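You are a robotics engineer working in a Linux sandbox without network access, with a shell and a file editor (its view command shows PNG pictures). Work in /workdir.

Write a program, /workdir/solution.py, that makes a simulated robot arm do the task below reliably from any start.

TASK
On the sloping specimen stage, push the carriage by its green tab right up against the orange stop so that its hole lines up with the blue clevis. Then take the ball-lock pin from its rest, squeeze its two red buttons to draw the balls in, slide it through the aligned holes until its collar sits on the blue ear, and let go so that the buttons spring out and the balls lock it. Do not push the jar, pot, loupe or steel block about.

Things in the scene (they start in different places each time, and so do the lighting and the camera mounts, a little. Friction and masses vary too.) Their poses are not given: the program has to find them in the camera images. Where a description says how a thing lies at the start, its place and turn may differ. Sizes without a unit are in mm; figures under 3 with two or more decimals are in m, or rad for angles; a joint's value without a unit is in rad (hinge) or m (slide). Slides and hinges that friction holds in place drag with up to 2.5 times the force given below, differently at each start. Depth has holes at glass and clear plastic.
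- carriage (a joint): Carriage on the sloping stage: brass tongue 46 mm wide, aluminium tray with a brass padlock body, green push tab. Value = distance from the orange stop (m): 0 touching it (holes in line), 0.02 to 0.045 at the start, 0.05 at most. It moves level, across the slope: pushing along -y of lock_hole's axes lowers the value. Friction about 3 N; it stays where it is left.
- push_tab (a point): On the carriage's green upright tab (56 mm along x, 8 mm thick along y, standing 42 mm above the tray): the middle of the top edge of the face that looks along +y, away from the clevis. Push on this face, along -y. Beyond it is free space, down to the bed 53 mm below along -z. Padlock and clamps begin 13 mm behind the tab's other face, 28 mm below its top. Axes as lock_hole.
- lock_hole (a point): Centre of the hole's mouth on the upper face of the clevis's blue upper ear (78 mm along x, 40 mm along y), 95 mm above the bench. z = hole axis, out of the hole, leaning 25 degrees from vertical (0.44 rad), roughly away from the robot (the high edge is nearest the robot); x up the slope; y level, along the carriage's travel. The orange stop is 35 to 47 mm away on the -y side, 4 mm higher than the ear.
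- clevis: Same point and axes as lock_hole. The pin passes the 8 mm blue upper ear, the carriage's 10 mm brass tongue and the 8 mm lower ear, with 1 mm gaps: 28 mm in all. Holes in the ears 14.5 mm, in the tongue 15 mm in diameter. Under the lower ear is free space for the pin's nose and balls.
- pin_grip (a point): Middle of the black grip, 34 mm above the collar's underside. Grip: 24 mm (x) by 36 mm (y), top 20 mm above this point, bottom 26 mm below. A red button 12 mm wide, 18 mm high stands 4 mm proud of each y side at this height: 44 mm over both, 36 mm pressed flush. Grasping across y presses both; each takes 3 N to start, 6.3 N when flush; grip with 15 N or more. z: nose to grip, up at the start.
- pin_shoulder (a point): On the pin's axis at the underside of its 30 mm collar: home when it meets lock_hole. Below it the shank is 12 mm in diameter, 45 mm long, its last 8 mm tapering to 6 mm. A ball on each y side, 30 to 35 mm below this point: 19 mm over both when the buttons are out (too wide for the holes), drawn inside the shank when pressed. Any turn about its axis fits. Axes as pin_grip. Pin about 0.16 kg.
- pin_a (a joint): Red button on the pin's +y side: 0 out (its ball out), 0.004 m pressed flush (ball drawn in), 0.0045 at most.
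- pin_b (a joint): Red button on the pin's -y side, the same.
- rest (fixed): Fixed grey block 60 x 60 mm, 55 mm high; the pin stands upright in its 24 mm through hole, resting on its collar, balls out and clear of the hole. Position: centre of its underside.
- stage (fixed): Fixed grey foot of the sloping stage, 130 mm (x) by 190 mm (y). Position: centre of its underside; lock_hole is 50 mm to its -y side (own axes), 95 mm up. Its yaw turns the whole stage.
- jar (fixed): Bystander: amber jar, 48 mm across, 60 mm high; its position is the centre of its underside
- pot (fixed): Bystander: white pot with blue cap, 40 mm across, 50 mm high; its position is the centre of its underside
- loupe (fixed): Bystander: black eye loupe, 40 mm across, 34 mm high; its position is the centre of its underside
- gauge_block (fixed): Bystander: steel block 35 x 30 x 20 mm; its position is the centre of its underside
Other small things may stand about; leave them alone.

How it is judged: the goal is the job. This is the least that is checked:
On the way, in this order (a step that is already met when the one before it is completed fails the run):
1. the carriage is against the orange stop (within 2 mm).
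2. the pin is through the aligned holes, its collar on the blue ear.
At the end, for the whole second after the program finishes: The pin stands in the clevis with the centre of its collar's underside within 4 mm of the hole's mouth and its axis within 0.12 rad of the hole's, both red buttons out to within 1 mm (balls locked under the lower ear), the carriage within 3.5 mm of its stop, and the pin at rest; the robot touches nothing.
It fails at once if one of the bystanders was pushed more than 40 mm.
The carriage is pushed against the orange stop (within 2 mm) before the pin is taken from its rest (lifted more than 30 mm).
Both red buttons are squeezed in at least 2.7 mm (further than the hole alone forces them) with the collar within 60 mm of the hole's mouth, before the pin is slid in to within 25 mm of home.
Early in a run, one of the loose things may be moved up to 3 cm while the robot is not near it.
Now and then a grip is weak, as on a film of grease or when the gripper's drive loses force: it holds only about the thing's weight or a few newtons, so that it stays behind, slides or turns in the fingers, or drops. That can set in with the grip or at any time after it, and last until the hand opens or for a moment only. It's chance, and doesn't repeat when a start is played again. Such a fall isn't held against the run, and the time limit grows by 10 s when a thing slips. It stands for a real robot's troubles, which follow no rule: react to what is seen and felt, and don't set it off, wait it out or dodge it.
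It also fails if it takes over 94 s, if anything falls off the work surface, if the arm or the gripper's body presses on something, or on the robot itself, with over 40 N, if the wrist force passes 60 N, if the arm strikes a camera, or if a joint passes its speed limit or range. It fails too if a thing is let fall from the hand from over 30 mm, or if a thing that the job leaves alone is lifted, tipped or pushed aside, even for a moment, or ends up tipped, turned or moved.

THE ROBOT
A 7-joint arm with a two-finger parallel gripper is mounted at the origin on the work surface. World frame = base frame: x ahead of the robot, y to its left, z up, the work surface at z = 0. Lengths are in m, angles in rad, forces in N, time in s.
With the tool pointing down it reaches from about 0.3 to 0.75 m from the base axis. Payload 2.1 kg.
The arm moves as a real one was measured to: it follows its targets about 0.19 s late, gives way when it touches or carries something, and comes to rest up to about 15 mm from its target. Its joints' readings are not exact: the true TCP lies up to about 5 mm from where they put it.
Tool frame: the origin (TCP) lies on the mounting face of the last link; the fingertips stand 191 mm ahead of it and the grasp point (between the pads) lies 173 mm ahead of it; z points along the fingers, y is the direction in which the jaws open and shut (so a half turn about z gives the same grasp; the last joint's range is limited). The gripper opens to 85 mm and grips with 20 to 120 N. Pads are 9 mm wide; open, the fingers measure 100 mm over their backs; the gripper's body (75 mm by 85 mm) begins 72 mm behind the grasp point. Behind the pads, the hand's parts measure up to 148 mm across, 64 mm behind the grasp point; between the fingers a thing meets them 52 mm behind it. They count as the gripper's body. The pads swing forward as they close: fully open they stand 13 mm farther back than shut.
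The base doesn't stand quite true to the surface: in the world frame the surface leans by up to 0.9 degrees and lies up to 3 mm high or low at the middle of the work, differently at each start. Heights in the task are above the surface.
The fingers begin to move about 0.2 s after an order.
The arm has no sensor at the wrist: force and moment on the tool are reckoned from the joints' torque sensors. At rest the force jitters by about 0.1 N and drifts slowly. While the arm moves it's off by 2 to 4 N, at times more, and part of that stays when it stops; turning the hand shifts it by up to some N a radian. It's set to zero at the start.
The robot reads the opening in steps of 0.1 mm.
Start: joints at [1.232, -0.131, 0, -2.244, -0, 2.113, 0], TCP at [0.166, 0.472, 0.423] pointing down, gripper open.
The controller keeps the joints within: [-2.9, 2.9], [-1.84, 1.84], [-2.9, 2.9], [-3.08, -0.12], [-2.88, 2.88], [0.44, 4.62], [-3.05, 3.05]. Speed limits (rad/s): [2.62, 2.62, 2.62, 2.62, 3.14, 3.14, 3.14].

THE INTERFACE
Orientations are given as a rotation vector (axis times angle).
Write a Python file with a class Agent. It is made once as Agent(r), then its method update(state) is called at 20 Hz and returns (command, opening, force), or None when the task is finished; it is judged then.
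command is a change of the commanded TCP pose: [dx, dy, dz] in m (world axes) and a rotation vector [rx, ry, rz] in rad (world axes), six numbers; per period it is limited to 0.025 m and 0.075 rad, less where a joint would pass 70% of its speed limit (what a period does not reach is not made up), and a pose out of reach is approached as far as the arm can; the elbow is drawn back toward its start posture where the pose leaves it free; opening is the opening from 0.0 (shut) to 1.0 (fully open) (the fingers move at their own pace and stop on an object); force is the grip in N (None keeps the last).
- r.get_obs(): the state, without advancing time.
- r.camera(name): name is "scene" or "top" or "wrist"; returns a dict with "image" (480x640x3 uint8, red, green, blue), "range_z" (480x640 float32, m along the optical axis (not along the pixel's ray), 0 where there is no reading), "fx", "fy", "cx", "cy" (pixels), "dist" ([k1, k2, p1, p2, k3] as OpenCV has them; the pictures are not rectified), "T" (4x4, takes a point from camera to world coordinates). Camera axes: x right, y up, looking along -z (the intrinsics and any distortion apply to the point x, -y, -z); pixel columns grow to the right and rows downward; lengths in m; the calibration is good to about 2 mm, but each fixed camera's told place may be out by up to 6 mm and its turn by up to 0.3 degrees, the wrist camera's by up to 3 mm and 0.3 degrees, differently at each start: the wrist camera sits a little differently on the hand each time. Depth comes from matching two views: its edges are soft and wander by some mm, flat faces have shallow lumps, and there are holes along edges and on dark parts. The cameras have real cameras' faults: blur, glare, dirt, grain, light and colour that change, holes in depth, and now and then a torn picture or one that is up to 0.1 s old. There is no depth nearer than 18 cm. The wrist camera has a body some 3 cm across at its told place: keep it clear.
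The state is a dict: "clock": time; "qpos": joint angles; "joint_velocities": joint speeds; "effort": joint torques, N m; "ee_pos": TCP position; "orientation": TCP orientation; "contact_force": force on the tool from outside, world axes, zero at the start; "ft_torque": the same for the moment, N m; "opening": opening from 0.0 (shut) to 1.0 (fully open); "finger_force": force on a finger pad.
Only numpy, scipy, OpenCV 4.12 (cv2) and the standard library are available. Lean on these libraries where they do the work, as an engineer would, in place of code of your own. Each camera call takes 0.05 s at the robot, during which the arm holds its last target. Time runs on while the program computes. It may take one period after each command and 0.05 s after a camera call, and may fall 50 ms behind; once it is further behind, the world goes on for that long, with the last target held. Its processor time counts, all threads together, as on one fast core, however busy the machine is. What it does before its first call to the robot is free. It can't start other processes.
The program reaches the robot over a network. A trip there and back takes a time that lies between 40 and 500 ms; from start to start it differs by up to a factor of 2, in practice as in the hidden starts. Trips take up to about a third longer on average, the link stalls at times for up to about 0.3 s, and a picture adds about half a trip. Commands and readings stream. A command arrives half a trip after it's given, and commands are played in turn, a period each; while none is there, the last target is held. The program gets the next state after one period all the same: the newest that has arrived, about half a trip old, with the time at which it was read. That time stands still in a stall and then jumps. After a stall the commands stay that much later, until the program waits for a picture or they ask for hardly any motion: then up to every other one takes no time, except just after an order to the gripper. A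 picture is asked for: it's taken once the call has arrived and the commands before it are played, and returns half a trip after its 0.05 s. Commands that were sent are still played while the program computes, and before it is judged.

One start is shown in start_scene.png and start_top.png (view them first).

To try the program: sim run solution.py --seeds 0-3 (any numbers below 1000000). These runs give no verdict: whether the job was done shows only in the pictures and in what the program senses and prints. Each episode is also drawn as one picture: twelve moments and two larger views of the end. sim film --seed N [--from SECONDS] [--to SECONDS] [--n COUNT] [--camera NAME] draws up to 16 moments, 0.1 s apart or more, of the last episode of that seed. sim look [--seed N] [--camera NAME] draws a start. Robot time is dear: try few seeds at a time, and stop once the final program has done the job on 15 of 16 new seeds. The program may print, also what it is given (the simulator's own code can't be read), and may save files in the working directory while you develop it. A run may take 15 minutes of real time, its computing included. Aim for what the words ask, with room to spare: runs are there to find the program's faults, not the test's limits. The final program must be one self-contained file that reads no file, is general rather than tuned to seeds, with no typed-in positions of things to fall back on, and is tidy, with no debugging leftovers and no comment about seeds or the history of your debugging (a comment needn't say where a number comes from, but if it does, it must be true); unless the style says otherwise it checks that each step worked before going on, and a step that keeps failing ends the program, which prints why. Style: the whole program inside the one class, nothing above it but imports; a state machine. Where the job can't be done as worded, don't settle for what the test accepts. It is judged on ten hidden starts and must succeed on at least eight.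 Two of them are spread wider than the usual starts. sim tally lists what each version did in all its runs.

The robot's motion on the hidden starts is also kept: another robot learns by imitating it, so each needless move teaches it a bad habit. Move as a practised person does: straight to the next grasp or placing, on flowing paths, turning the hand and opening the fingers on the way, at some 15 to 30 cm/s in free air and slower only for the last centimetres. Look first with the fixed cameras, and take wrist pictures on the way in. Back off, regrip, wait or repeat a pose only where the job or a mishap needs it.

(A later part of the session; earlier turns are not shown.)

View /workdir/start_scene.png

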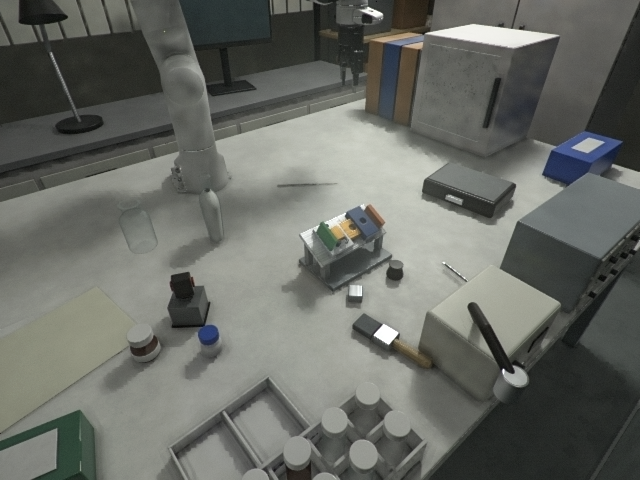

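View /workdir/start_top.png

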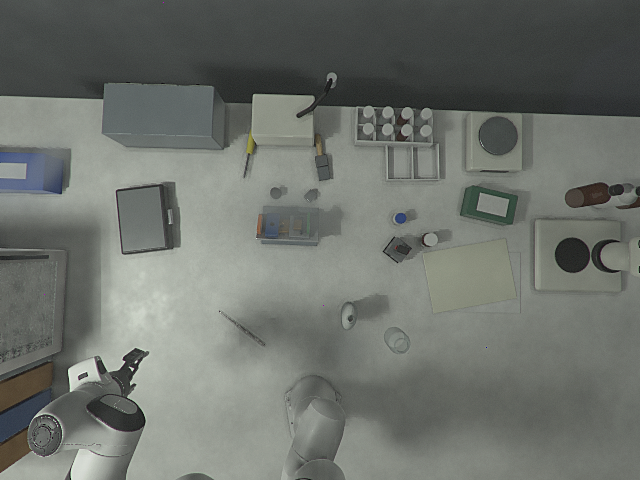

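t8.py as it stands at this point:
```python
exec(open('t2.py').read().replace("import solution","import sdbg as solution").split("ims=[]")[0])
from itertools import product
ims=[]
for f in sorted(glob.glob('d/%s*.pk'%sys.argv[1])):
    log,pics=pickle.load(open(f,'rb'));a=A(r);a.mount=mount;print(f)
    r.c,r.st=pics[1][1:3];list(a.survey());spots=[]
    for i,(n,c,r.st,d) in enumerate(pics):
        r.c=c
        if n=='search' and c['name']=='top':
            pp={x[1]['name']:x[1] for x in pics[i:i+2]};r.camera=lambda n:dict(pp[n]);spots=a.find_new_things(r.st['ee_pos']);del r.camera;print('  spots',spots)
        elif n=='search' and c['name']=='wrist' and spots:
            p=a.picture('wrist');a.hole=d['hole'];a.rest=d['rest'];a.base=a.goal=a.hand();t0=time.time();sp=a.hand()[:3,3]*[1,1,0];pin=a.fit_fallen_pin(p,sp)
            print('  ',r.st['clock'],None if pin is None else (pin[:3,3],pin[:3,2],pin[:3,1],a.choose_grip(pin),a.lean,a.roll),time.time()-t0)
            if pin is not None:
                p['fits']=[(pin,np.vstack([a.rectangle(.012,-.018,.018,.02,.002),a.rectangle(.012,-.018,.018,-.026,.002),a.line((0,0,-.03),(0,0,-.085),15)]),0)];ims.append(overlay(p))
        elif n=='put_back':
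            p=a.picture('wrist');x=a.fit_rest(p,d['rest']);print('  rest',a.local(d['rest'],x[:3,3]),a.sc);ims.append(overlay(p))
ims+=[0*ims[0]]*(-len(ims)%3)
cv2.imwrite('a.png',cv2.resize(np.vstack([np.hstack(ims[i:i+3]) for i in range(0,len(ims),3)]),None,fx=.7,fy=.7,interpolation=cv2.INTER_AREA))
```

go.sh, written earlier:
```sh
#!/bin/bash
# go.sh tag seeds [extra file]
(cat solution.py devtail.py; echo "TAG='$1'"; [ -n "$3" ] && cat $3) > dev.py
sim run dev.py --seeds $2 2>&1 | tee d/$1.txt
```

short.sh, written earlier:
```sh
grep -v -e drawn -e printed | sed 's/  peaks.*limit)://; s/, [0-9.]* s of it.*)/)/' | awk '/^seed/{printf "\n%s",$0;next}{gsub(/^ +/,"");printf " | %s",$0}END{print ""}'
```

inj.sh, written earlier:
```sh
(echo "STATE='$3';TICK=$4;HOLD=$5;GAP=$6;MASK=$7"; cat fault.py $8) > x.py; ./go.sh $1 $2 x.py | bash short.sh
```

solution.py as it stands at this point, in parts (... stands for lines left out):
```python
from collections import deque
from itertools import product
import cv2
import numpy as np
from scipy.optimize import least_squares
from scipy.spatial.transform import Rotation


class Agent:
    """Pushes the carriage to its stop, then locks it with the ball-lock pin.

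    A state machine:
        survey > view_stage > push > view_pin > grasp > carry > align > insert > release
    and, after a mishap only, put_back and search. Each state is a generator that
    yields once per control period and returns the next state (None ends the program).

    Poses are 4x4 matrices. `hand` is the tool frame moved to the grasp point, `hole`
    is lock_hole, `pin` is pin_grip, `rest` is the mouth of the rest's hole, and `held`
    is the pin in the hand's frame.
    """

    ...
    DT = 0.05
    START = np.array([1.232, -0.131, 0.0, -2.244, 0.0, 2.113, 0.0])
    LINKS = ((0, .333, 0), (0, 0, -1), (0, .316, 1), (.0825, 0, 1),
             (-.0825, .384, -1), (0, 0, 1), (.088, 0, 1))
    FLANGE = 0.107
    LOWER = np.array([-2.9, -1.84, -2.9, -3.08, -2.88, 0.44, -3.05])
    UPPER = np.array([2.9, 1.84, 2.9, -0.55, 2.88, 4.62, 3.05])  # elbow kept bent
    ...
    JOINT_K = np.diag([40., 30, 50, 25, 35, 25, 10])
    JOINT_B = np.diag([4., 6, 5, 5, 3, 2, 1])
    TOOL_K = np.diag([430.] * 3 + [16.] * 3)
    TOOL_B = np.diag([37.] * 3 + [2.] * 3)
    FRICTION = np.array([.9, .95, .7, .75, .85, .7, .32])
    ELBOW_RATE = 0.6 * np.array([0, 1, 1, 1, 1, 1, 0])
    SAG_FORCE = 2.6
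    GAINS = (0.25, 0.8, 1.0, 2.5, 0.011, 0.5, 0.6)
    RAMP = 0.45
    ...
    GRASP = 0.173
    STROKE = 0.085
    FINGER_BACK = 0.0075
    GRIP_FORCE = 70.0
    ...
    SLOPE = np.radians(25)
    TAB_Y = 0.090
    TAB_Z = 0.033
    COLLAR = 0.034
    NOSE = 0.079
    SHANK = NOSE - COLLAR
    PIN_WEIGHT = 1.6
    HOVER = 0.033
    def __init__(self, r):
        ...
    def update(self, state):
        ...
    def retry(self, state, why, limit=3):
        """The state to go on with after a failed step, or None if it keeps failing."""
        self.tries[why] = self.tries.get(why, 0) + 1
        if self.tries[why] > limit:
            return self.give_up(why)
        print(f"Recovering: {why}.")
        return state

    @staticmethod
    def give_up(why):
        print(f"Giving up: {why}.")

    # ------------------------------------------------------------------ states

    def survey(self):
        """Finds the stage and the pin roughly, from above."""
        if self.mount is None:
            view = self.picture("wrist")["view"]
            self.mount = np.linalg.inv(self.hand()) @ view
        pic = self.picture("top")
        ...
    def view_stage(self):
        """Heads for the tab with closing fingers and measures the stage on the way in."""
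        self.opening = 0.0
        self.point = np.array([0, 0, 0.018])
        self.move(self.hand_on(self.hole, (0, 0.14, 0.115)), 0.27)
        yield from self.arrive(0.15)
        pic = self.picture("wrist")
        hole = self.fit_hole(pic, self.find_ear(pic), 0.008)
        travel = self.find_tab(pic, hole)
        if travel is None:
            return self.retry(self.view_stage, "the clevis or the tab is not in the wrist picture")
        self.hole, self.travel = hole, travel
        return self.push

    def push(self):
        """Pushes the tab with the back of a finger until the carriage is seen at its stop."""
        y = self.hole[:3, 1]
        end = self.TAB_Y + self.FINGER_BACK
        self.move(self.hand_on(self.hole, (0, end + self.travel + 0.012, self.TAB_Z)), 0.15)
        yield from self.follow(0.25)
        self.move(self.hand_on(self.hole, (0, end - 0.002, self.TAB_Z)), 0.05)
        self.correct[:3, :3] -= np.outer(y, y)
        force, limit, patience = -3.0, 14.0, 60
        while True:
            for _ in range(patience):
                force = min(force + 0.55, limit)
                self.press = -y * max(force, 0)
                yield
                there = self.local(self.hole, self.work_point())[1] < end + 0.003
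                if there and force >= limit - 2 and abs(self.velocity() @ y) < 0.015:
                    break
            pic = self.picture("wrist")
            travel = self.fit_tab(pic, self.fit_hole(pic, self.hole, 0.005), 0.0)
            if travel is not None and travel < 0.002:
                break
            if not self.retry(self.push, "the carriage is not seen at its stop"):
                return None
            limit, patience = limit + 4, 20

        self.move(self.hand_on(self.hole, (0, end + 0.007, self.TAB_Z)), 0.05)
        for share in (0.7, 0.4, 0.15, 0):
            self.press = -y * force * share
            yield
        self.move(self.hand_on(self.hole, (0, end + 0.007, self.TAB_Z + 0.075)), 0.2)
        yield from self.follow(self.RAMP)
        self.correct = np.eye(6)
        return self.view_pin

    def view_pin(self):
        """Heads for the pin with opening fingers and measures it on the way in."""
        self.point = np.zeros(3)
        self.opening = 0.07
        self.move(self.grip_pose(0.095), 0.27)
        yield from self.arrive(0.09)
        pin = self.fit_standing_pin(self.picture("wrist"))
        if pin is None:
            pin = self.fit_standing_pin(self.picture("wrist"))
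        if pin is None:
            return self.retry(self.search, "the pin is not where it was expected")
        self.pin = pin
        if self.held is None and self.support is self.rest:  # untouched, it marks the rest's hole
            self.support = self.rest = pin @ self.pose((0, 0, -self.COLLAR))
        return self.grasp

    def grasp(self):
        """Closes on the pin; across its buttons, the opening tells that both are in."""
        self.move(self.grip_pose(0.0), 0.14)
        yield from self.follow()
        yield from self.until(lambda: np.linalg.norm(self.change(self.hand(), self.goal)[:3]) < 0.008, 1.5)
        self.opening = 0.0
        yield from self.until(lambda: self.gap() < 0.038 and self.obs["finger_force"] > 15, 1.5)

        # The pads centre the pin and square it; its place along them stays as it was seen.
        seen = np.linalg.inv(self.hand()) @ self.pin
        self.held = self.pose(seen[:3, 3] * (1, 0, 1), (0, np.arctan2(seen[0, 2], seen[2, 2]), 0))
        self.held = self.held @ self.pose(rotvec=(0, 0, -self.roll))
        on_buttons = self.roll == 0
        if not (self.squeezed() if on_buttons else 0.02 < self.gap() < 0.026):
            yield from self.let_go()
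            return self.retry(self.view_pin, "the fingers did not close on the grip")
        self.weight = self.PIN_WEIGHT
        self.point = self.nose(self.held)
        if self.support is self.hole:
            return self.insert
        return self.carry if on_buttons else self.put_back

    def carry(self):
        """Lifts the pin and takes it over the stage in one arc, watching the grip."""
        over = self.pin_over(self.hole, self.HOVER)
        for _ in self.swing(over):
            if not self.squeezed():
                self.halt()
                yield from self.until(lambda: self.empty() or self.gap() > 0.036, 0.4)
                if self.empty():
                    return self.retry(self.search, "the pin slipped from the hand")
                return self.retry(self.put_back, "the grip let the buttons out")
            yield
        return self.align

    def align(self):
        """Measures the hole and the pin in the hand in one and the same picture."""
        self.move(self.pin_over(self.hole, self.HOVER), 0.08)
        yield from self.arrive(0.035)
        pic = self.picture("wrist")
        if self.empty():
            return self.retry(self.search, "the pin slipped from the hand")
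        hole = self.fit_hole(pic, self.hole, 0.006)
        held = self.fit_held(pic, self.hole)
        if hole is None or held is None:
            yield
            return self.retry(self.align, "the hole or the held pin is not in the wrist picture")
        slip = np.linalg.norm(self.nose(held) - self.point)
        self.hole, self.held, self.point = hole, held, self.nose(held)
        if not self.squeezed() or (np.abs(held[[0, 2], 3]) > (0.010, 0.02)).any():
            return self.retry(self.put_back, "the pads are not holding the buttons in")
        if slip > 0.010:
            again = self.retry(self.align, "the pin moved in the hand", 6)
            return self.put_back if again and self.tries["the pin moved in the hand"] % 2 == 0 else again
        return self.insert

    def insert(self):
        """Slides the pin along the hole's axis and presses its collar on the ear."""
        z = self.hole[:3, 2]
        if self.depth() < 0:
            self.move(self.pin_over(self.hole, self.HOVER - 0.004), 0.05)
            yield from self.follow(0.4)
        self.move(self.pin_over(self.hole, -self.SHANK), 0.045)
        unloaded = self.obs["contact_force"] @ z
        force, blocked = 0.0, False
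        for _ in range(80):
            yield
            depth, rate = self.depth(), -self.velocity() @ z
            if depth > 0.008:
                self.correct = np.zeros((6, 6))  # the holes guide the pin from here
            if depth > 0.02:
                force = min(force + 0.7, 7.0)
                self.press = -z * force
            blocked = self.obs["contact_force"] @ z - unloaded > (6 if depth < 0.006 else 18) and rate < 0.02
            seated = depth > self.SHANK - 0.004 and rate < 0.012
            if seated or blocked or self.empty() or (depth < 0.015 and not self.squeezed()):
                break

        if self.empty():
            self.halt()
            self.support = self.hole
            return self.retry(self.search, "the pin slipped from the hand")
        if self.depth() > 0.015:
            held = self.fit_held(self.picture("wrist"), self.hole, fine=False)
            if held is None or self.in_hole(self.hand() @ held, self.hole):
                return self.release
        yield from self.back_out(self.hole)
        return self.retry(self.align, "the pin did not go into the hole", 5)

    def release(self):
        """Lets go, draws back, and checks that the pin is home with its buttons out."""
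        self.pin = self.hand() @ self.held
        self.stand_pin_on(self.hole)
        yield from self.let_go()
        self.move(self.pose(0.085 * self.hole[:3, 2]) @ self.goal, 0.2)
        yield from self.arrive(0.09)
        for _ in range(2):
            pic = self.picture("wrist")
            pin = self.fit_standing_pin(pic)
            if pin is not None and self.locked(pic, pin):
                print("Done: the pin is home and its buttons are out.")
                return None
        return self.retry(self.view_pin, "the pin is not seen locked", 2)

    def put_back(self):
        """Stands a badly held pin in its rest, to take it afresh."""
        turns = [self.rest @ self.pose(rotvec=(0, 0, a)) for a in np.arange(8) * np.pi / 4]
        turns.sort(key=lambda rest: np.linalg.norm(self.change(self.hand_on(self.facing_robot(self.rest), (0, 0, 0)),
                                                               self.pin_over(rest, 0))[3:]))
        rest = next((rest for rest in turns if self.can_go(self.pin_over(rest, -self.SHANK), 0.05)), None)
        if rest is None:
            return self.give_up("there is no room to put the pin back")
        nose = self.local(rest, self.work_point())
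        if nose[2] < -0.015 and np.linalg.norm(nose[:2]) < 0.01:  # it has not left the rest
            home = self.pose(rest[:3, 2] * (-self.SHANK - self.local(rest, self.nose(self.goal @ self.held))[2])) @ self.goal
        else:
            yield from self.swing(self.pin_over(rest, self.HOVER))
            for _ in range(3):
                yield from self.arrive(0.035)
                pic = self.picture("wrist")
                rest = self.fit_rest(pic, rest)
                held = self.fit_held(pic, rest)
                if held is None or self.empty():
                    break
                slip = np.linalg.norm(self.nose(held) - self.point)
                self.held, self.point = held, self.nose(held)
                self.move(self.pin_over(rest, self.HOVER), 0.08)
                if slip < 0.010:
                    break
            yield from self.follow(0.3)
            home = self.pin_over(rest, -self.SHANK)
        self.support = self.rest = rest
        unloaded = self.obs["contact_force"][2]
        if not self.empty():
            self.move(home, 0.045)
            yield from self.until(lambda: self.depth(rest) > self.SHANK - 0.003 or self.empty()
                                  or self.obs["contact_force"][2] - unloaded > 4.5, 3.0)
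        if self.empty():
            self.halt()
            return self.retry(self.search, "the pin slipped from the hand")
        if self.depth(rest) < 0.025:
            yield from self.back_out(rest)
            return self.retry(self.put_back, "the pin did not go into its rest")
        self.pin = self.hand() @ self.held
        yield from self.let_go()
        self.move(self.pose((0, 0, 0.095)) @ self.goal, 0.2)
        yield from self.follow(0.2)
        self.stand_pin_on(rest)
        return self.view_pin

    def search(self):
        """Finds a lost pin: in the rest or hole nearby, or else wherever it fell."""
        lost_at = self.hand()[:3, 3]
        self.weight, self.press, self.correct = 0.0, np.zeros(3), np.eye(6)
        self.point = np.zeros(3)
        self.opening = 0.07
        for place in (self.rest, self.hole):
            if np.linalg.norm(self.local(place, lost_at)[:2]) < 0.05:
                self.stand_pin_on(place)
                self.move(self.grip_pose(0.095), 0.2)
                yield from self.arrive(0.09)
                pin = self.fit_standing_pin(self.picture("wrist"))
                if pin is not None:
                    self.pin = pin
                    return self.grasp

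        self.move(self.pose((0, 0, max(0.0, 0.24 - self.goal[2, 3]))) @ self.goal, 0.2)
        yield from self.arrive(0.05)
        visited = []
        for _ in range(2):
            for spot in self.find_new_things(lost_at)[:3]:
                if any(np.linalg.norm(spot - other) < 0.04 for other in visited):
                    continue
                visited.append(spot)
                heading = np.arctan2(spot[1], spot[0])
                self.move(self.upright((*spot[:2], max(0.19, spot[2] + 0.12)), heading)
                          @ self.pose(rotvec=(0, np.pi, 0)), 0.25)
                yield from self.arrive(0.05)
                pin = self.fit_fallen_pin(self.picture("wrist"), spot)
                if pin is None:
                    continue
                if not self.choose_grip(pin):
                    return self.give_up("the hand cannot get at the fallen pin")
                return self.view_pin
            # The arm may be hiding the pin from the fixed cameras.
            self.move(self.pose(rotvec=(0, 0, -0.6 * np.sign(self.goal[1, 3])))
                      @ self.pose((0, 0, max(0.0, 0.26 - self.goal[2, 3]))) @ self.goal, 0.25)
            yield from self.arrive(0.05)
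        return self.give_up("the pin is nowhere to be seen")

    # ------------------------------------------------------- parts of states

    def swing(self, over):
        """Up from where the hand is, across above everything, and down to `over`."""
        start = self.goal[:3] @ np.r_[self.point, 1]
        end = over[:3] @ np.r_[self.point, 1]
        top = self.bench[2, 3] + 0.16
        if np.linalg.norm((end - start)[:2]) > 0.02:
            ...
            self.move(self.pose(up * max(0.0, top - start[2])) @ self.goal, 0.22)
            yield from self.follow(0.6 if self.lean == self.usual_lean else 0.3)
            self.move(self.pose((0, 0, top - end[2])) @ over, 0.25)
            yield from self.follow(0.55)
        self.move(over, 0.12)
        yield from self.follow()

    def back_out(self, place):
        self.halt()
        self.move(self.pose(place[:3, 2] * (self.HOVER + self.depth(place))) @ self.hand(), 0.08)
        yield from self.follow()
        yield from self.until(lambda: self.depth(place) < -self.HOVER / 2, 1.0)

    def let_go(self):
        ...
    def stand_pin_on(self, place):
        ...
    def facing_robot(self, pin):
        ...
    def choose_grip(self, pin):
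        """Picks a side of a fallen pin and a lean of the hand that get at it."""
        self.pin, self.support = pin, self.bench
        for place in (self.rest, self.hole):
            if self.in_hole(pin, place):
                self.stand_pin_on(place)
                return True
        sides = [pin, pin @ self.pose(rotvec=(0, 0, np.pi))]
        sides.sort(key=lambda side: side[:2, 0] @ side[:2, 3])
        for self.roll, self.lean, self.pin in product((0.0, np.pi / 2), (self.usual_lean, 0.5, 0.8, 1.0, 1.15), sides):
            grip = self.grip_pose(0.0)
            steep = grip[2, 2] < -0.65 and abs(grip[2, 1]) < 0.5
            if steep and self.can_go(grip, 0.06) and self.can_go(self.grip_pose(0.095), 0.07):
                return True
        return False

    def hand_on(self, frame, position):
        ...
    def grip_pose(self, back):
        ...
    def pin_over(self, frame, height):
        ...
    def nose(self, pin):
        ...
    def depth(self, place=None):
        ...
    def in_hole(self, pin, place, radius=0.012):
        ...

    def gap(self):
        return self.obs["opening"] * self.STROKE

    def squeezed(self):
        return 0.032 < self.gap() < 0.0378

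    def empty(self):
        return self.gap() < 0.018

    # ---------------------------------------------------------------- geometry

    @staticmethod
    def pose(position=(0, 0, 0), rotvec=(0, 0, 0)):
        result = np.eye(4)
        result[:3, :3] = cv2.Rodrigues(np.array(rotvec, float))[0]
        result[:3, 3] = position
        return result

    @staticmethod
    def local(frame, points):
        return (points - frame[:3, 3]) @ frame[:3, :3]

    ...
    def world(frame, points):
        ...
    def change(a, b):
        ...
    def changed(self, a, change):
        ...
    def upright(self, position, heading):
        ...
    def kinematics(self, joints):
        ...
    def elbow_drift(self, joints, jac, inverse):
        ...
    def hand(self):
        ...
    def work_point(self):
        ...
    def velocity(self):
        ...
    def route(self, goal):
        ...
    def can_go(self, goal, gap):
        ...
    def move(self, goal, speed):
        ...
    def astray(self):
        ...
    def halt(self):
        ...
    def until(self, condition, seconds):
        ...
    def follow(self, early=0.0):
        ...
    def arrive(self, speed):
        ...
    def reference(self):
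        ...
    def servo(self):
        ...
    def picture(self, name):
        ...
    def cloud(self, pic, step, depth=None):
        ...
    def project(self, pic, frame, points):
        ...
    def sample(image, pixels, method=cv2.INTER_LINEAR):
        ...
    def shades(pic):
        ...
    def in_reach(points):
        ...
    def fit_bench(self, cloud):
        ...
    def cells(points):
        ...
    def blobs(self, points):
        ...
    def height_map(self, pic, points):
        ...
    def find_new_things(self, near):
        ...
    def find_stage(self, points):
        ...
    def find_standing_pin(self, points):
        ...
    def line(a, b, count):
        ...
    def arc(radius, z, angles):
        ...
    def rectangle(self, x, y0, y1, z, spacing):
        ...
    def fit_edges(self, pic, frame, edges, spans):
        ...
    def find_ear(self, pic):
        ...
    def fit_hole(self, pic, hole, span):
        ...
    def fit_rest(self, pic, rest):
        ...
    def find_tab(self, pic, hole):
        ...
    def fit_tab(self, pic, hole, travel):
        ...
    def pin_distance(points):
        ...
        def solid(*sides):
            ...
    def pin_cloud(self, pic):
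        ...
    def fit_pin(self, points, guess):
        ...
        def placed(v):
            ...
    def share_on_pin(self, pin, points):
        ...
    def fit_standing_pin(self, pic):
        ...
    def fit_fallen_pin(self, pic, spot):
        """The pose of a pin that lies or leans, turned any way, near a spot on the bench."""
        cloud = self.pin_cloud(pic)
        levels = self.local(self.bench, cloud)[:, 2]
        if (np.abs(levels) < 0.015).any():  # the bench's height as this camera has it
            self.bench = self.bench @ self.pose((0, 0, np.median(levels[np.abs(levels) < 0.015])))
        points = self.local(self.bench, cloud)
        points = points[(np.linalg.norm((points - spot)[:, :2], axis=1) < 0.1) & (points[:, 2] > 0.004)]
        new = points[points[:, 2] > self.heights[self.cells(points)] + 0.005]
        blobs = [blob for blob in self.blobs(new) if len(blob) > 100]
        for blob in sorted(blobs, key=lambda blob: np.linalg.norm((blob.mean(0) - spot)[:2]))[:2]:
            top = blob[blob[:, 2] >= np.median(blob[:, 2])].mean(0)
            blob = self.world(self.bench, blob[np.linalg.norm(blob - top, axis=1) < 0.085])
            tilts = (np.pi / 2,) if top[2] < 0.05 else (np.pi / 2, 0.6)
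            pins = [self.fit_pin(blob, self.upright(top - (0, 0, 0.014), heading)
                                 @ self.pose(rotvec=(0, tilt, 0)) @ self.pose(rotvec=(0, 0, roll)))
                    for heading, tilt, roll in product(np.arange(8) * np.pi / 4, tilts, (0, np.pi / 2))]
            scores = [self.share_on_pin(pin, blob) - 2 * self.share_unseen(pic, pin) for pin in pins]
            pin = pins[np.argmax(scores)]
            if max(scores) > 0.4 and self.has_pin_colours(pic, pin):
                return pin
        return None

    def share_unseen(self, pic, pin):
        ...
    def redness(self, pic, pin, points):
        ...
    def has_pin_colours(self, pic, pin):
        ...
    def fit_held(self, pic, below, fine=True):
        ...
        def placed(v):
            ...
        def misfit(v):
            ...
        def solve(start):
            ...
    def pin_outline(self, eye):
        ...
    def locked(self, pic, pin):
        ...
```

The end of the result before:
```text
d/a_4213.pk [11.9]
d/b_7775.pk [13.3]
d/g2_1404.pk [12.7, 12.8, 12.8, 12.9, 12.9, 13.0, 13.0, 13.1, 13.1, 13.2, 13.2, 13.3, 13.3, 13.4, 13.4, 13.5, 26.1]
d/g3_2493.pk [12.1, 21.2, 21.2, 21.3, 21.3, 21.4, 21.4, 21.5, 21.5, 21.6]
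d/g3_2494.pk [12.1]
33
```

```bash
cd /workdir; python3 - <<'E'
s=open('solution.py').read()
def rep(a,b):
    global s
    assert s.count(a)==1,(s.count(a),a)
    s=s.replace(a,b)
def block(a,b,new):
    global s
    i=s.index(a);j=s.index(b,i);s=s[:i]+new+s[j:]
rep("put_back and search. Each state is a generator that\n    yields","put_back, search and topple. Each state is a generator\n    that yields")
rep("""        yield from self.until(lambda: self.gap() < 0.038 and self.obs["finger_force"] > 15, 1.5)
""","""        yield from self.until(lambda: self.gap() < 0.038 and self.obs["finger_force"] > 15, 1.5)
        yield from self.until(self.firm, 0.15)
""")
rep("""        if not (self.squeezed() if on_buttons else 0.02 < self.gap() < 0.026):
            yield from self.let_go()
            return self.retry(self.view_pin, "the fingers did not close on the grip")""","""        if not (self.firm() and (self.squeezed() if on_buttons else 0.02 < self.gap() < 0.026)):
            yield from self.let_go()
            return self.retry(self.view_pin, "the fingers did not get a firm grip")""")
rep("""        over = self.pin_over(self.hole, self.HOVER)
        for _ in self.swing(over):
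            if not self.squeezed():
                self.halt()
                yield from self.until(lambda: self.empty() or self.gap() > 0.036, 0.4)
                if self.empty():
                    return self.retry(self.search, "the pin slipped from the hand")
                return self.retry(self.put_back, "the grip let the buttons out")
            yield
""","""        for _ in self.swing(self.pin_over(self.hole, self.HOVER)):
            at_rest = np.linalg.norm(self.local(self.rest, self.work_point())[:2]) < 0.02
            if not self.squeezed() or (at_rest and not self.firm()):
                self.halt()
                yield from self.until(lambda: self.empty() or self.gap() > 0.032, 0.4)
                if self.empty():
                    return self.retry(self.search, "the pin slipped from the hand")
                return self.retry(self.put_back, "the grip went weak")
            yield
""")
rep("""    def empty(self):""","""    def firm(self):
        return self.obs["finger_force"] > 0.6 * self.GRIP_FORCE

    def empty(self):""")
block("    def put_back(self):","    def search(self):",'''    def put_back(self):
        """Stands a badly held pin in its rest, to take it afresh."""
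        usual = self.hand_on(self.facing_robot(self.rest), (0, 0, 0))
        turns = [self.rest @ self.pose(rotvec=(0, 0, a)) for a in np.arange(8) * np.pi / 4]
        turns.sort(key=lambda rest: np.linalg.norm(self.change(usual, self.pin_over(rest, 0))[3:]))
        rest = next((rest for rest in turns if self.can_go(self.pin_over(rest, -self.SHANK), 0.05)), None)
        if rest is None:
            return self.give_up("there is no room to put the pin back")

        nose = self.local(rest, self.nose(self.goal @ self.held))
        if nose[2] < -0.012 and np.linalg.norm(nose[:2]) < 0.01:  # it has not left the rest
            home = self.pose(rest[:3, 2] * (-self.SHANK - nose[2])) @ self.goal
        else:
            for _ in self.swing(self.pin_over(rest, self.HOVER)):
                if self.empty():
                    return self.retry(self.search, "the pin slipped from the hand")
                yield
            for _ in range(3):
                yield from self.arrive(0.035)
                pic = self.picture("wrist")
                rest = self.fit_rest(pic, rest)
                slip = self.measure_held(pic, rest)
                self.move(self.pin_over(rest, self.HOVER), 0.08)
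                if slip is None or slip < 0.010:
                    break
            yield from self.follow(0.3)
            home = self.pin_over(rest, -self.SHANK)

        self.support = self.rest = rest
        unloaded = self.obs["contact_force"][2]
        self.move(home, 0.045)
        yield from self.until(lambda: (not self.moves and self.depth(rest) > self.SHANK - 0.003) or self.empty()
                              or self.obs["contact_force"][2] - unloaded > 4.5, 3.0)
        if self.empty():
            return self.retry(self.search, "the pin slipped from the hand")
        if self.depth(rest) < 0.025:
            yield from self.back_out(rest)
            return self.retry(self.put_back, "the pin did not go into its rest")
        self.pin = self.hand() @ self.held
        yield from self.let_go()
        self.move(self.pose((0, 0, 0.095)) @ self.goal, 0.2)
        yield from self.follow(0.2)
        self.stand_pin_on(rest)
        return self.view_pin

''')
block("    def align(self):","    def insert(self):",'''    def align(self):
        """Measures the hole and the pin in the hand in one and the same picture."""
        for _ in range(3):
            self.move(self.pin_over(self.hole, self.HOVER), 0.08)
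            yield from self.arrive(0.035)
            pic = self.picture("wrist")
            if self.empty():
                return self.retry(self.search, "the pin slipped from the hand")
            hole = self.fit_hole(pic, self.hole, 0.006)
            slip = self.measure_held(pic, self.hole)
            if hole is None or slip is None:
                return self.retry(self.align, "the hole or the held pin is not in the wrist picture")
            self.hole = hole
            if not self.squeezed() or (np.abs(self.held[[0, 2], 3]) > (0.012, 0.02)).any():
                return self.retry(self.put_back, "the pads are not holding the buttons in")
            if slip < 0.010:
                return self.insert
        return self.retry(self.put_back, "the pin keeps moving in the hand")

''')
rep("""    def back_out(self""",'''    def measure_held(self, pic, below):
        """Updates the pin's pose in the hand. Returns how far its nose has moved, if it is seen."""
        held = None if self.empty() else self.fit_held(pic, below)
        if held is None:
            return None
        slip = np.linalg.norm(self.nose(held) - self.point)
        self.held, self.point = held, self.nose(held)
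        return slip

    def back_out(self''')
rep("""            self.halt()
            self.support = self.hole
            return self.retry(self.search""","""            return self.retry(self.search""")
rep("""        lost_at = self.hand()[:3, 3]
        self.weight, self.press, self.correct = 0.0, np.zeros(3), np.eye(6)
        self.point = np.zeros(3)
""","""        self.halt()
        lost_at = self.hand()[:3, 3]
        self.weight, self.point = 0.0, np.zeros(3)
""")
rep("""                pin = self.fit_standing_pin(self.picture("wrist"))
                if pin is not None:
                    self.pin = pin
                    return self.grasp
""","""                pic = self.picture("wrist")
                pin = self.fit_standing_pin(pic)
                if pin is not None:
                    self.pin = pin
                    return self.done() if place is self.hole and self.locked(pic, pin) else self.grasp
""")
rep("""                print("Done: the pin is home and its buttons are out.")
                return None
""","""                return self.done()
""")
rep("""    @staticmethod
    def give_up(""","""    @staticmethod
    def done():
        print("Done: the pin is home and its buttons are out.")

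    @staticmethod
    def give_up(""")
rep("""                if not self.choose_grip(pin):""","""                self.pin = pin
                if pin[2, 2] < -0.8:
                    return self.topple
                if not self.choose_grip(pin):""")
rep("""    # ------------------------------------------------------- parts of states
""",'''    def topple(self):
        """Tips over a pin that stands on its head, onto a side without a button."""
        foot = self.local(self.bench, self.pin[:3, 3]) * (1, 1, 0)
        x = self.facing_robot(self.pin)[:3, 0] * (1, 1, 0)
        hand = self.upright(foot + (0, 0, 0.093), np.arctan2(-x[1], -x[0])) @ self.pose(rotvec=(0, np.pi, 0))
        for way in (-x, x):
            landing = np.array([foot + a * way + b * np.cross(way, (0, 0, 1))
                                for a, b in product(np.linspace(0.02, 0.11, 10), (-0.015, 0, 0.015))])
            start = self.pose(-0.025 * way) @ hand
            if self.heights[self.cells(landing)].max() < 0.02 and self.can_go(start, 0.01):
                self.opening = 0.005  # the gap between the fingers cradles the shank
                for goal, speed in ((self.pose((0, 0, 0.06)) @ start, 0.2), (start, 0.1), (self.pose(0.03 * way) @ hand, 0.06)):
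                    self.move(goal, speed)
                    yield from self.follow(0.15)
                yield from self.follow()
                return self.retry(self.search, "the pin stood on its head")
        return self.give_up("there is no room to tip the fallen pin over")

    # ------------------------------------------------------- parts of states
''')
rep("""        self.pin, self.support = pin, self.bench
        for place""","""        self.support = self.bench
        for place""")
rep("""            tilts = (np.pi / 2,) if top[2] < 0.05 else (np.pi / 2, 0.6)
            pins = [self.fit_pin(blob, self.upright(top - (0, 0, 0.014), heading)
                                 @ self.pose(rotvec=(0, tilt, 0)) @ self.pose(rotvec=(0, 0, roll)))
                    for heading, tilt, roll in product(np.arange(8) * np.pi / 4, tilts, (0, np.pi / 2))]
""","""            ways = [(np.pi / 2, top[2] - 0.014)]  # tilt and height: lying, leaning, on its head
            if top[2] > 0.045:
                ways += [(0.6, top[2] - 0.014), (np.pi, 0.02)]
            pins = [self.fit_pin(blob, self.upright((*top[:2], height), heading)
                                 @ self.pose(rotvec=(0, tilt, 0)) @ self.pose(rotvec=(0, 0, roll)))
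                    for heading, (tilt, height), roll in product(np.arange(8) * np.pi / 4, ways, (0, np.pi / 2))]
""")
open('solution.py','w').write(s)
E
sed 's/            pin = pins\[np.argmax(scores)\]/&; print(len(blob), np.sort(scores)[::-1][:6], self.share_unseen(pic,pin),self.has_pin_colours(pic,pin),pin[:3,2])/' solution.py > sdbg.py;  OMP_NUM_THREADS=1 python3 t8.py g3_2494
```

```text
d/g3_2494.pk
  spots [array([ 0.6604, -0.0624,  0.0459])]
353 [0.9943 0.9943 0.9943 0.9943 0.9943 0.9943] 0.0 True [-0.0061 -0.0338 -0.9994]
   15.55 (array([ 0.6604, -0.0666,  0.0208]), array([-0.0061, -0.0338, -0.9994]), array([-0.8178,  0.5753, -0.0144]), False, 1.15, 1.5707963267948966) 0.5304980278015137
  spots [array([ 0.6602, -0.0627,  0.0463])]
```

```bash
cd /workdir; (bash inj.sh h1 4 carry 24 6 .055 1)
cat > weak.py <<'E'
def hook(s, c):
    f = s.__dict__.setdefault('F', dict(n=0, done=False))
    if s.state.__name__ == 'carry' or f['n']: f['n'] += 1
    if f['n'] and s.opening > 0: f['done'] = True
    return (c[0], c[1], 25) if f['n'] and not f['done'] else c
E
./go.sh h2 12 weak.py | bash short.sh
cat > miss.py <<'E'
_m = Base.measure_held
def mh(s, pic, below):
    r = _m(s, pic, below)
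    if not s.tries: s.hole_bias = True
    return r
_f = Base.fit_hole
def fh(s, pic, hole, span):
    h = _f(s, pic, hole, span)
    if s.state.__name__ == 'align' and not s.tries: h = h @ s.pose((-.004, .0045, 0))
    return h
Agent.fit_hole = fh
E
./go.sh h3 13 miss.py | bash short.sh
bash inj.sh h4 14 carry 20 1 .047 1;  bash inj.sh h5 15 insert 26 6 .05 1
```

```text

seed 4: ran (34.93 s) | {'wrist_N': 14.01, 'joint_speed': 0.34} | log h1_6822 | 0.36 view_stage | 2.96 push | 6.34 view_pin | 8.88 grasp | 10.62 carry | Recovering: the grip went weak. | 10.88 put_back | 12.82 view_pin | 13.66 grasp | 15.41 carry | INJECT 16.31 | Recovering: the pin slipped from the hand. | 17.26 search | 19.82 view_pin | 23.14 grasp | 24.89 carry | 28.83 align | 29.34 insert | 31.88 release | Done: the pin is home and its buttons are out. | 33.52 None | 1 run

seed 12: ran (25.47 s) | {'wrist_N': 9.98, 'joint_speed': 0.37} | log h2_7907 | 0.42 view_stage | 4.40 push | 7.36 view_pin | 9.79 grasp | 11.49 carry | 13.79 align | 14.45 insert | Recovering: the pin did not go into the hole. | 18.71 align | 19.52 insert | 22.20 release | Done: the pin is home and its buttons are out. | 24.06 None | 1 run

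seed 13: ran (23.72 s) | {'wrist_N': 10.89, 'joint_speed': 0.36} | log h3_9142 | 0.41 view_stage | 3.95 push | 7.04 view_pin | 9.36 grasp | 11.19 carry | 13.46 align | 14.21 insert | Recovering: the pin did not go into the hole. | 16.95 align | 17.80 insert | 20.53 release | Done: the pin is home and its buttons are out. | 22.36 None | 1 run

seed 14: ran (20.84 s) | {'wrist_N': 11.09, 'joint_speed': 0.49} | log h4_10323 | 0.50 view_stage | 4.58 push | 7.78 view_pin | 10.04 grasp | 11.89 carry | INJECT 12.84 | 14.07 align | 14.68 insert | 17.70 release | Done: the pin is home and its buttons are out. | 19.47 None | 1 run

seed 15: ran (45.79 s) | {'wrist_N': 13.15, 'joint_speed': 0.57} | log h5_11452 | 0.51 view_stage | 3.18 push | 6.57 view_pin | 9.99 grasp | 11.99 carry | 15.82 align | 16.51 insert | INJECT 17.74 | Recovering: the pin did not go into the hole. | 22.62 align | Recovering: the pads are not holding the buttons in. | 23.49 put_back | 31.68 view_pin | 33.07 grasp | 35.08 carry | 38.88 align | 39.70 insert | 42.52 release | Done: the pin is home and its buttons are out. | 44.34 None | 1 run
```

```bash
cd /workdir && cat -n solution.py | sed -n 1,420p
```

```bash
cd /workdir && cat -n solution.py | sed -n 420,820p
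```

```bash
cd /workdir && cat -n solution.py | sed -n 820,1250p
```

```bash
cd /workdir && cat d/h2.txt; cat weak.py; cat devtail.py; cat show.py; cat rep.py; cat go.sh; sim tally | tail -40
```

```text
     1	from collections import deque
     2	from itertools import product
     3	
     4	import cv2
     5	import numpy as np
     6	from scipy.optimize import least_squares
     7	from scipy.spatial.transform import Rotation
     8	
     9	
    10	class Agent:
    11	    """Pushes the carriage to its stop, then locks it with the ball-lock pin.
    12	
    13	    A state machine:
    14	        survey > view_stage > push > view_pin > grasp > carry > align > insert > release
    15	    and, after a mishap only, put_back, search and topple. Each state is a generator
    16	    that yields once per control period and returns the next state (None ends the program).
    17	
    18	    Poses are 4x4 matrices. `hand` is the tool frame moved to the grasp point, `hole`
    19	    is lock_hole, `pin` is pin_grip, `rest` is the mouth of the rest's hole, and `held`
    20	    is the pin in the hand's frame.
    21	    """
    22	
    23	    # Arm: modified DH rows (a, d, twist in quarter turns) and joint ranges.
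    24	    DT = 0.05
    25	    START = np.array([1.232, -0.131, 0.0, -2.244, 0.0, 2.113, 0.0])
    26	    LINKS = ((0, .333, 0), (0, 0, -1), (0, .316, 1), (.0825, 0, 1),
    27	             (-.0825, .384, -1), (0, 0, 1), (.088, 0, 1))
    28	    FLANGE = 0.107
    29	    LOWER = np.array([-2.9, -1.84, -2.9, -3.08, -2.88, 0.44, -3.05])
    30	    UPPER = np.array([2.9, 1.84, 2.9, -0.55, 2.88, 4.62, 3.05])  # elbow kept bent
    31	
    32	    # Approximate model of how the arm follows its target, for feed-forward.
    33	    JOINT_K = np.diag([40., 30, 50, 25, 35, 25, 10])
    34	    JOINT_B = np.diag([4., 6, 5, 5, 3, 2, 1])
    35	    TOOL_K = np.diag([430.] * 3 + [16.] * 3)
    36	    TOOL_B = np.diag([37.] * 3 + [2.] * 3)
    37	    FRICTION = np.array([.9, .95, .7, .75, .85, .7, .32])
    38	    ELBOW_RATE = 0.6 * np.array([0, 1, 1, 1, 1, 1, 0])
    39	    SAG_FORCE = 2.6
    40	    GAINS = (0.25, 0.8, 1.0, 2.5, 0.011, 0.5, 0.6)
    41	    RAMP = 0.45
    42	
    43	    # Gripper.
    44	    GRASP = 0.173
    45	    STROKE = 0.085
    46	    FINGER_BACK = 0.0075
    47	    GRIP_FORCE = 70.0
    48	
    49	    # Stage (hole's frame, carriage at its stop) and pin (below pin_grip).
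    50	    SLOPE = np.radians(25)
    51	    TAB_Y = 0.090
    52	    TAB_Z = 0.033
    53	    COLLAR = 0.034
    54	    NOSE = 0.079
    55	    SHANK = NOSE - COLLAR
    56	    PIN_WEIGHT = 1.6
    57	    HOVER = 0.033
    58	
    59	    def __init__(self, r):
    60	        cv2.setNumThreads(1)
    61	        self.robot = r
    62	        self.obs = None
    63	        self.state = self.survey
    64	        self.steps = None
    65	        self.tries = {}
    66	
    67	        # What is known of the scene.
    68	        self.rays = {}
    69	        self.mount = self.bench = self.heights = None
    70	        self.hole = self.rest = self.pin = self.held = self.support = None
    71	        self.travel = 0.0
    72	        self.lean = self.usual_lean = self.roll = 0.0
    73	
    74	        # The planned path of the hand.
    75	        self.target = self.kinematics(self.START)[0]
    76	        self.base = self.goal = self.target @ self.pose((0, 0, self.GRASP))
    77	        self.moves = []
    78	        self.tick = 0
    79	        self.trail = deque([self.base] * 13, maxlen=13)
    80	        self.opening = self.STROKE
    81	
    82	        # The servo: the point of the hand's frame it steers, the force it adds there,
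    83	        # and the part of the pose error it corrects.
    84	        self.point = np.zeros(3)
    85	        self.press = np.zeros(3)
    86	        self.weight = 0.0
    87	        self.correct = np.eye(6)
    88	        self.error, self.integral, self.offset = np.zeros((3, 6))
    89	        self.clock = -1.0
    90	
    91	    def update(self, state):
    92	        self.obs = state
    93	        if self.astray():
    94	            self.state = self.give_up("the arm is not following its path")
    95	        while self.state is not None:
    96	            if self.steps is None:
    97	                self.steps = self.state()
    98	            try:
    99	                next(self.steps)
   100	            except StopIteration as result:
   101	                self.state, self.steps = result.value, None
   102	            else:
   103	                return self.servo(), self.opening / self.STROKE, self.GRIP_FORCE
   104	        return None
   105	
   106	    def retry(self, state, why, limit=3):
   107	        """The state to go on with after a failed step, or None if it keeps failing."""
   108	        self.tries[why] = self.tries.get(why, 0) + 1
   109	        if self.tries[why] > limit:
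   110	            return self.give_up(why)
   111	        print(f"Recovering: {why}.")
   112	        return state
   113	
   114	    @staticmethod
   115	    def done():
   116	        print("Done: the pin is home and its buttons are out.")
   117	
   118	    @staticmethod
   119	    def give_up(why):
   120	        print(f"Giving up: {why}.")
   121	
   122	    # ------------------------------------------------------------------ states
   123	
   124	    def survey(self):
   125	        """Finds the stage and the pin roughly, from above."""
   126	        if self.mount is None:
   127	            view = self.picture("wrist")["view"]
   128	            self.mount = np.linalg.inv(self.hand()) @ view
   129	        pic = self.picture("top")
   130	        cloud = self.cloud(pic, 1)
   131	        self.bench = self.fit_bench(cloud)
   132	        points = self.local(self.bench, cloud)
   133	        points = points[self.in_reach(points)]
   134	        self.hole, self.pin = self.find_stage(points), self.find_standing_pin(points)
   135	        if self.hole is None or self.pin is None:
   136	            yield
   137	            return self.retry(self.survey, "the stage or the pin is not in the top picture", 5)
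   138	        self.support = self.rest = self.pin @ self.pose((0, 0, -self.COLLAR))
   139	        self.heights = self.height_map(pic, points)
   140	        # The hand leans on the pin, which shows the nose to the camera and adds reach.
   141	        self.lean = self.usual_lean = np.interp(np.hypot(*self.hole[:2, 3]), (0.58, 0.68), (0.24, 0.44))
   142	        return self.view_stage
   143	
   144	    def view_stage(self):
   145	        """Heads for the tab with closing fingers and measures the stage on the way in."""
   146	        self.opening = 0.0
   147	        self.point = np.array([0, 0, 0.018])
   148	        self.move(self.hand_on(self.hole, (0, 0.14, 0.115)), 0.27)
   149	        yield from self.arrive(0.15)
   150	        pic = self.picture("wrist")
   151	        hole = self.fit_hole(pic, self.find_ear(pic), 0.008)
   152	        travel = self.find_tab(pic, hole)
   153	        if travel is None:
   154	            return self.retry(self.view_stage, "the clevis or the tab is not in the wrist picture")
   155	        self.hole, self.travel = hole, travel
   156	        return self.push
   157	
   158	    def push(self):
   159	        """Pushes the tab with the back of a finger until the carriage is seen at its stop."""
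   160	        y = self.hole[:3, 1]
   161	        end = self.TAB_Y + self.FINGER_BACK
   162	        self.move(self.hand_on(self.hole, (0, end + self.travel + 0.012, self.TAB_Z)), 0.15)
   163	        yield from self.follow(0.25)
   164	        self.move(self.hand_on(self.hole, (0, end - 0.002, self.TAB_Z)), 0.05)
   165	        self.correct[:3, :3] -= np.outer(y, y)
   166	        force, limit, patience = -3.0, 14.0, 60
   167	        while True:
   168	            for _ in range(patience):
   169	                force = min(force + 0.55, limit)
   170	                self.press = -y * max(force, 0)
   171	                yield
   172	                there = self.local(self.hole, self.work_point())[1] < end + 0.003
   173	                if there and force >= limit - 2 and abs(self.velocity() @ y) < 0.015:
   174	                    break
   175	            pic = self.picture("wrist")
   176	            travel = self.fit_tab(pic, self.fit_hole(pic, self.hole, 0.005), 0.0)
   177	            if travel is not None and travel < 0.002:
   178	                break
   179	            if not self.retry(self.push, "the carriage is not seen at its stop"):
   180	                return None
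   181	            limit, patience = limit + 4, 20
   182	
   183	        self.move(self.hand_on(self.hole, (0, end + 0.007, self.TAB_Z)), 0.05)
   184	        for share in (0.7, 0.4, 0.15, 0):
   185	            self.press = -y * force * share
   186	            yield
   187	        self.move(self.hand_on(self.hole, (0, end + 0.007, self.TAB_Z + 0.075)), 0.2)
   188	        yield from self.follow(self.RAMP)
   189	        self.correct = np.eye(6)
   190	        return self.view_pin
   191	
   192	    def view_pin(self):
   193	        """Heads for the pin with opening fingers and measures it on the way in."""
   194	        self.point = np.zeros(3)
   195	        self.opening = 0.07
   196	        self.move(self.grip_pose(0.095), 0.27)
   197	        yield from self.arrive(0.09)
   198	        pin = self.fit_standing_pin(self.picture("wrist"))
   199	        if pin is None:
   200	            pin = self.fit_standing_pin(self.picture("wrist"))
   201	        if pin is None:
   202	            return self.retry(self.search, "the pin is not where it was expected")
   203	        self.pin = pin
   204	        if self.held is None and self.support is self.rest:  # untouched, it marks the rest's hole
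   205	            self.support = self.rest = pin @ self.pose((0, 0, -self.COLLAR))
   206	        return self.grasp
   207	
   208	    def grasp(self):
   209	        """Closes on the pin; across its buttons, the opening tells that both are in."""
   210	        self.move(self.grip_pose(0.0), 0.14)
   211	        yield from self.follow()
   212	        yield from self.until(lambda: np.linalg.norm(self.change(self.hand(), self.goal)[:3]) < 0.008, 1.5)
   213	        self.opening = 0.0
   214	        yield from self.until(lambda: self.gap() < 0.038 and self.obs["finger_force"] > 15, 1.5)
   215	        yield from self.until(self.firm, 0.15)
   216	
   217	        # The pads centre the pin and square it; its place along them stays as it was seen.
   218	        seen = np.linalg.inv(self.hand()) @ self.pin
   219	        self.held = self.pose(seen[:3, 3] * (1, 0, 1), (0, np.arctan2(seen[0, 2], seen[2, 2]), 0))
   220	        self.held = self.held @ self.pose(rotvec=(0, 0, -self.roll))
   221	        on_buttons = self.roll == 0
   222	        if not (self.firm() and (self.squeezed() if on_buttons else 0.02 < self.gap() < 0.026)):
   223	            yield from self.let_go()
   224	            return self.retry(self.view_pin, "the fingers did not get a firm grip")
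   225	        self.weight = self.PIN_WEIGHT
   226	        self.point = self.nose(self.held)
   227	        if self.support is self.hole:
   228	            return self.insert
   229	        return self.carry if on_buttons else self.put_back
   230	
   231	    def carry(self):
   232	        """Lifts the pin and takes it over the stage in one arc, watching the grip."""
   233	        for _ in self.swing(self.pin_over(self.hole, self.HOVER)):
   234	            at_rest = np.linalg.norm(self.local(self.rest, self.work_point())[:2]) < 0.02
   235	            if not self.squeezed() or (at_rest and not self.firm()):
   236	                self.halt()
   237	                yield from self.until(lambda: self.empty() or self.gap() > 0.032, 0.4)
   238	                if self.empty():
   239	                    return self.retry(self.search, "the pin slipped from the hand")
   240	                return self.retry(self.put_back, "the grip went weak")
   241	            yield
   242	        return self.align
   243	
   244	    def align(self):
   245	        """Measures the hole and the pin in the hand in one and the same picture."""
   246	        for _ in range(3):
   247	            self.move(self.pin_over(self.hole, self.HOVER), 0.08)
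   248	            yield from self.arrive(0.035)
   249	            pic = self.picture("wrist")
   250	            if self.empty():
   251	                return self.retry(self.search, "the pin slipped from the hand")
   252	            hole = self.fit_hole(pic, self.hole, 0.006)
   253	            slip = self.measure_held(pic, self.hole)
   254	            if hole is None or slip is None:
   255	                return self.retry(self.align, "the hole or the held pin is not in the wrist picture")
   256	            self.hole = hole
   257	            if not self.squeezed() or (np.abs(self.held[[0, 2], 3]) > (0.012, 0.02)).any():
   258	                return self.retry(self.put_back, "the pads are not holding the buttons in")
   259	            if slip < 0.010:
   260	                return self.insert
   261	        return self.retry(self.put_back, "the pin keeps moving in the hand")
   262	
   263	    def insert(self):
   264	        """Slides the pin along the hole's axis and presses its collar on the ear."""
   265	        z = self.hole[:3, 2]
   266	        if self.depth() < 0:
   267	            self.move(self.pin_over(self.hole, self.HOVER - 0.004), 0.05)
   268	            yield from self.follow(0.4)
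   269	        self.move(self.pin_over(self.hole, -self.SHANK), 0.045)
   270	        unloaded = self.obs["contact_force"] @ z
   271	        force, blocked = 0.0, False
   272	        for _ in range(80):
   273	            yield
   274	            depth, rate = self.depth(), -self.velocity() @ z
   275	            if depth > 0.008:
   276	                self.correct = np.zeros((6, 6))  # the holes guide the pin from here
   277	            if depth > 0.02:
   278	                force = min(force + 0.7, 7.0)
   279	                self.press = -z * force
   280	            blocked = self.obs["contact_force"] @ z - unloaded > (6 if depth < 0.006 else 18) and rate < 0.02
   281	            seated = depth > self.SHANK - 0.004 and rate < 0.012
   282	            if seated or blocked or self.empty() or (depth < 0.015 and not self.squeezed()):
   283	                break
   284	
   285	        if self.empty():
   286	            return self.retry(self.search, "the pin slipped from the hand")
   287	        if self.depth() > 0.015:
   288	            held = self.fit_held(self.picture("wrist"), self.hole, fine=False)
   289	            if held is None or self.in_hole(self.hand() @ held, self.hole):
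   290	                return self.release
   291	        yield from self.back_out(self.hole)
   292	        return self.retry(self.align, "the pin did not go into the hole", 5)
   293	
   294	    def release(self):
   295	        """Lets go, draws back, and checks that the pin is home with its buttons out."""
   296	        self.pin = self.hand() @ self.held
   297	        self.stand_pin_on(self.hole)
   298	        yield from self.let_go()
   299	        self.move(self.pose(0.085 * self.hole[:3, 2]) @ self.goal, 0.2)
   300	        yield from self.arrive(0.09)
   301	        for _ in range(2):
   302	            pic = self.picture("wrist")
   303	            pin = self.fit_standing_pin(pic)
   304	            if pin is not None and self.locked(pic, pin):
   305	                return self.done()
   306	        return self.retry(self.view_pin, "the pin is not seen locked", 2)
   307	
   308	    def put_back(self):
   309	        """Stands a badly held pin in its rest, to take it afresh."""
   310	        usual = self.hand_on(self.facing_robot(self.rest), (0, 0, 0))
   311	        turns = [self.rest @ self.pose(rotvec=(0, 0, a)) for a in np.arange(8) * np.pi / 4]
   312	        turns.sort(key=lambda rest: np.linalg.norm(self.change(usual, self.pin_over(rest, 0))[3:]))
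   313	        rest = next((rest for rest in turns if self.can_go(self.pin_over(rest, -self.SHANK), 0.05)), None)
   314	        if rest is None:
   315	            return self.give_up("there is no room to put the pin back")
   316	
   317	        nose = self.local(rest, self.nose(self.goal @ self.held))
   318	        if nose[2] < -0.012 and np.linalg.norm(nose[:2]) < 0.01:  # it has not left the rest
   319	            home = self.pose(rest[:3, 2] * (-self.SHANK - nose[2])) @ self.goal
   320	        else:
   321	            for _ in self.swing(self.pin_over(rest, self.HOVER)):
   322	                if self.empty():
   323	                    return self.retry(self.search, "the pin slipped from the hand")
   324	                yield
   325	            for _ in range(3):
   326	                yield from self.arrive(0.035)
   327	                pic = self.picture("wrist")
   328	                rest = self.fit_rest(pic, rest)
   329	                slip = self.measure_held(pic, rest)
   330	                self.move(self.pin_over(rest, self.HOVER), 0.08)
   331	                if slip is None or slip < 0.010:
   332	                    break
   333	            yield from self.follow(0.3)
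   334	            home = self.pin_over(rest, -self.SHANK)
   335	
   336	        self.support = self.rest = rest
   337	        unloaded = self.obs["contact_force"][2]
   338	        self.move(home, 0.045)
   339	        yield from self.until(lambda: (not self.moves and self.depth(rest) > self.SHANK - 0.003) or self.empty()
   340	                              or self.obs["contact_force"][2] - unloaded > 4.5, 3.0)
   341	        if self.empty():
   342	            return self.retry(self.search, "the pin slipped from the hand")
   343	        if self.depth(rest) < 0.025:
   344	            yield from self.back_out(rest)
   345	            return self.retry(self.put_back, "the pin did not go into its rest")
   346	        self.pin = self.hand() @ self.held
   347	        yield from self.let_go()
   348	        self.move(self.pose((0, 0, 0.095)) @ self.goal, 0.2)
   349	        yield from self.follow(0.2)
   350	        self.stand_pin_on(rest)
   351	        return self.view_pin
   352	
   353	    def search(self):
   354	        """Finds a lost pin: in the rest or hole nearby, or else wherever it fell."""
   355	        self.halt()
   356	        lost_at = self.hand()[:3, 3]
   357	        self.weight, self.point = 0.0, np.zeros(3)
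   358	        self.opening = 0.07
   359	        for place in (self.rest, self.hole):
   360	            if np.linalg.norm(self.local(place, lost_at)[:2]) < 0.05:
   361	                self.stand_pin_on(place)
   362	                self.move(self.grip_pose(0.095), 0.2)
   363	                yield from self.arrive(0.09)
   364	                pic = self.picture("wrist")
   365	                pin = self.fit_standing_pin(pic)
   366	                if pin is not None:
   367	                    self.pin = pin
   368	                    return self.done() if place is self.hole and self.locked(pic, pin) else self.grasp
   369	
   370	        self.move(self.pose((0, 0, max(0.0, 0.24 - self.goal[2, 3]))) @ self.goal, 0.2)
   371	        yield from self.arrive(0.05)
   372	        visited = []
   373	        for _ in range(2):
   374	            for spot in self.find_new_things(lost_at)[:3]:
   375	                if any(np.linalg.norm(spot - other) < 0.04 for other in visited):
   376	                    continue
   377	                visited.append(spot)
   378	                heading = np.arctan2(spot[1], spot[0])
   379	                self.move(self.upright((*spot[:2], max(0.19, spot[2] + 0.12)), heading)
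   380	                          @ self.pose(rotvec=(0, np.pi, 0)), 0.25)
   381	                yield from self.arrive(0.05)
   382	                pin = self.fit_fallen_pin(self.picture("wrist"), spot)
   383	                if pin is None:
   384	                    continue
   385	                self.pin = pin
   386	                if pin[2, 2] < -0.8:
   387	                    return self.topple
   388	                if not self.choose_grip(pin):
   389	                    return self.give_up("the hand cannot get at the fallen pin")
   390	                return self.view_pin
   391	            # The arm may be hiding the pin from the fixed cameras.
   392	            self.move(self.pose(rotvec=(0, 0, -0.6 * np.sign(self.goal[1, 3])))
   393	                      @ self.pose((0, 0, max(0.0, 0.26 - self.goal[2, 3]))) @ self.goal, 0.25)
   394	            yield from self.arrive(0.05)
   395	        return self.give_up("the pin is nowhere to be seen")
   396	
   397	    def topple(self):
   398	        """Tips over a pin that stands on its head, onto a side without a button."""
   399	        foot = self.local(self.bench, self.pin[:3, 3]) * (1, 1, 0)
   400	        x = self.facing_robot(self.pin)[:3, 0] * (1, 1, 0)
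   401	        hand = self.upright(foot + (0, 0, 0.093), np.arctan2(-x[1], -x[0])) @ self.pose(rotvec=(0, np.pi, 0))
   402	        for way in (-x, x):
   403	            landing = np.array([foot + a * way + b * np.cross(way, (0, 0, 1))
   404	                                for a, b in product(np.linspace(0.02, 0.11, 10), (-0.015, 0, 0.015))])
   405	            start = self.pose(-0.025 * way) @ hand
   406	            if self.heights[self.cells(landing)].max() < 0.02 and self.can_go(start, 0.01):
   407	                self.opening = 0.005  # the gap between the fingers cradles the shank
   408	                for goal, speed in ((self.pose((0, 0, 0.06)) @ start, 0.2), (start, 0.1), (self.pose(0.03 * way) @ hand, 0.06)):
   409	                    self.move(goal, speed)
   410	                    yield from self.follow(0.15)
   411	                yield from self.follow()
   412	                return self.retry(self.search, "the pin stood on its head")
   413	        return self.give_up("there is no room to tip the fallen pin over")
   414	
   415	    # ------------------------------------------------------- parts of states
   416	
   417	    def swing(self, over):
   418	        """Up from where the hand is, across above everything, and down to `over`."""
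   419	        start = self.goal[:3] @ np.r_[self.point, 1]
   420	        end = over[:3] @ np.r_[self.point, 1]
```

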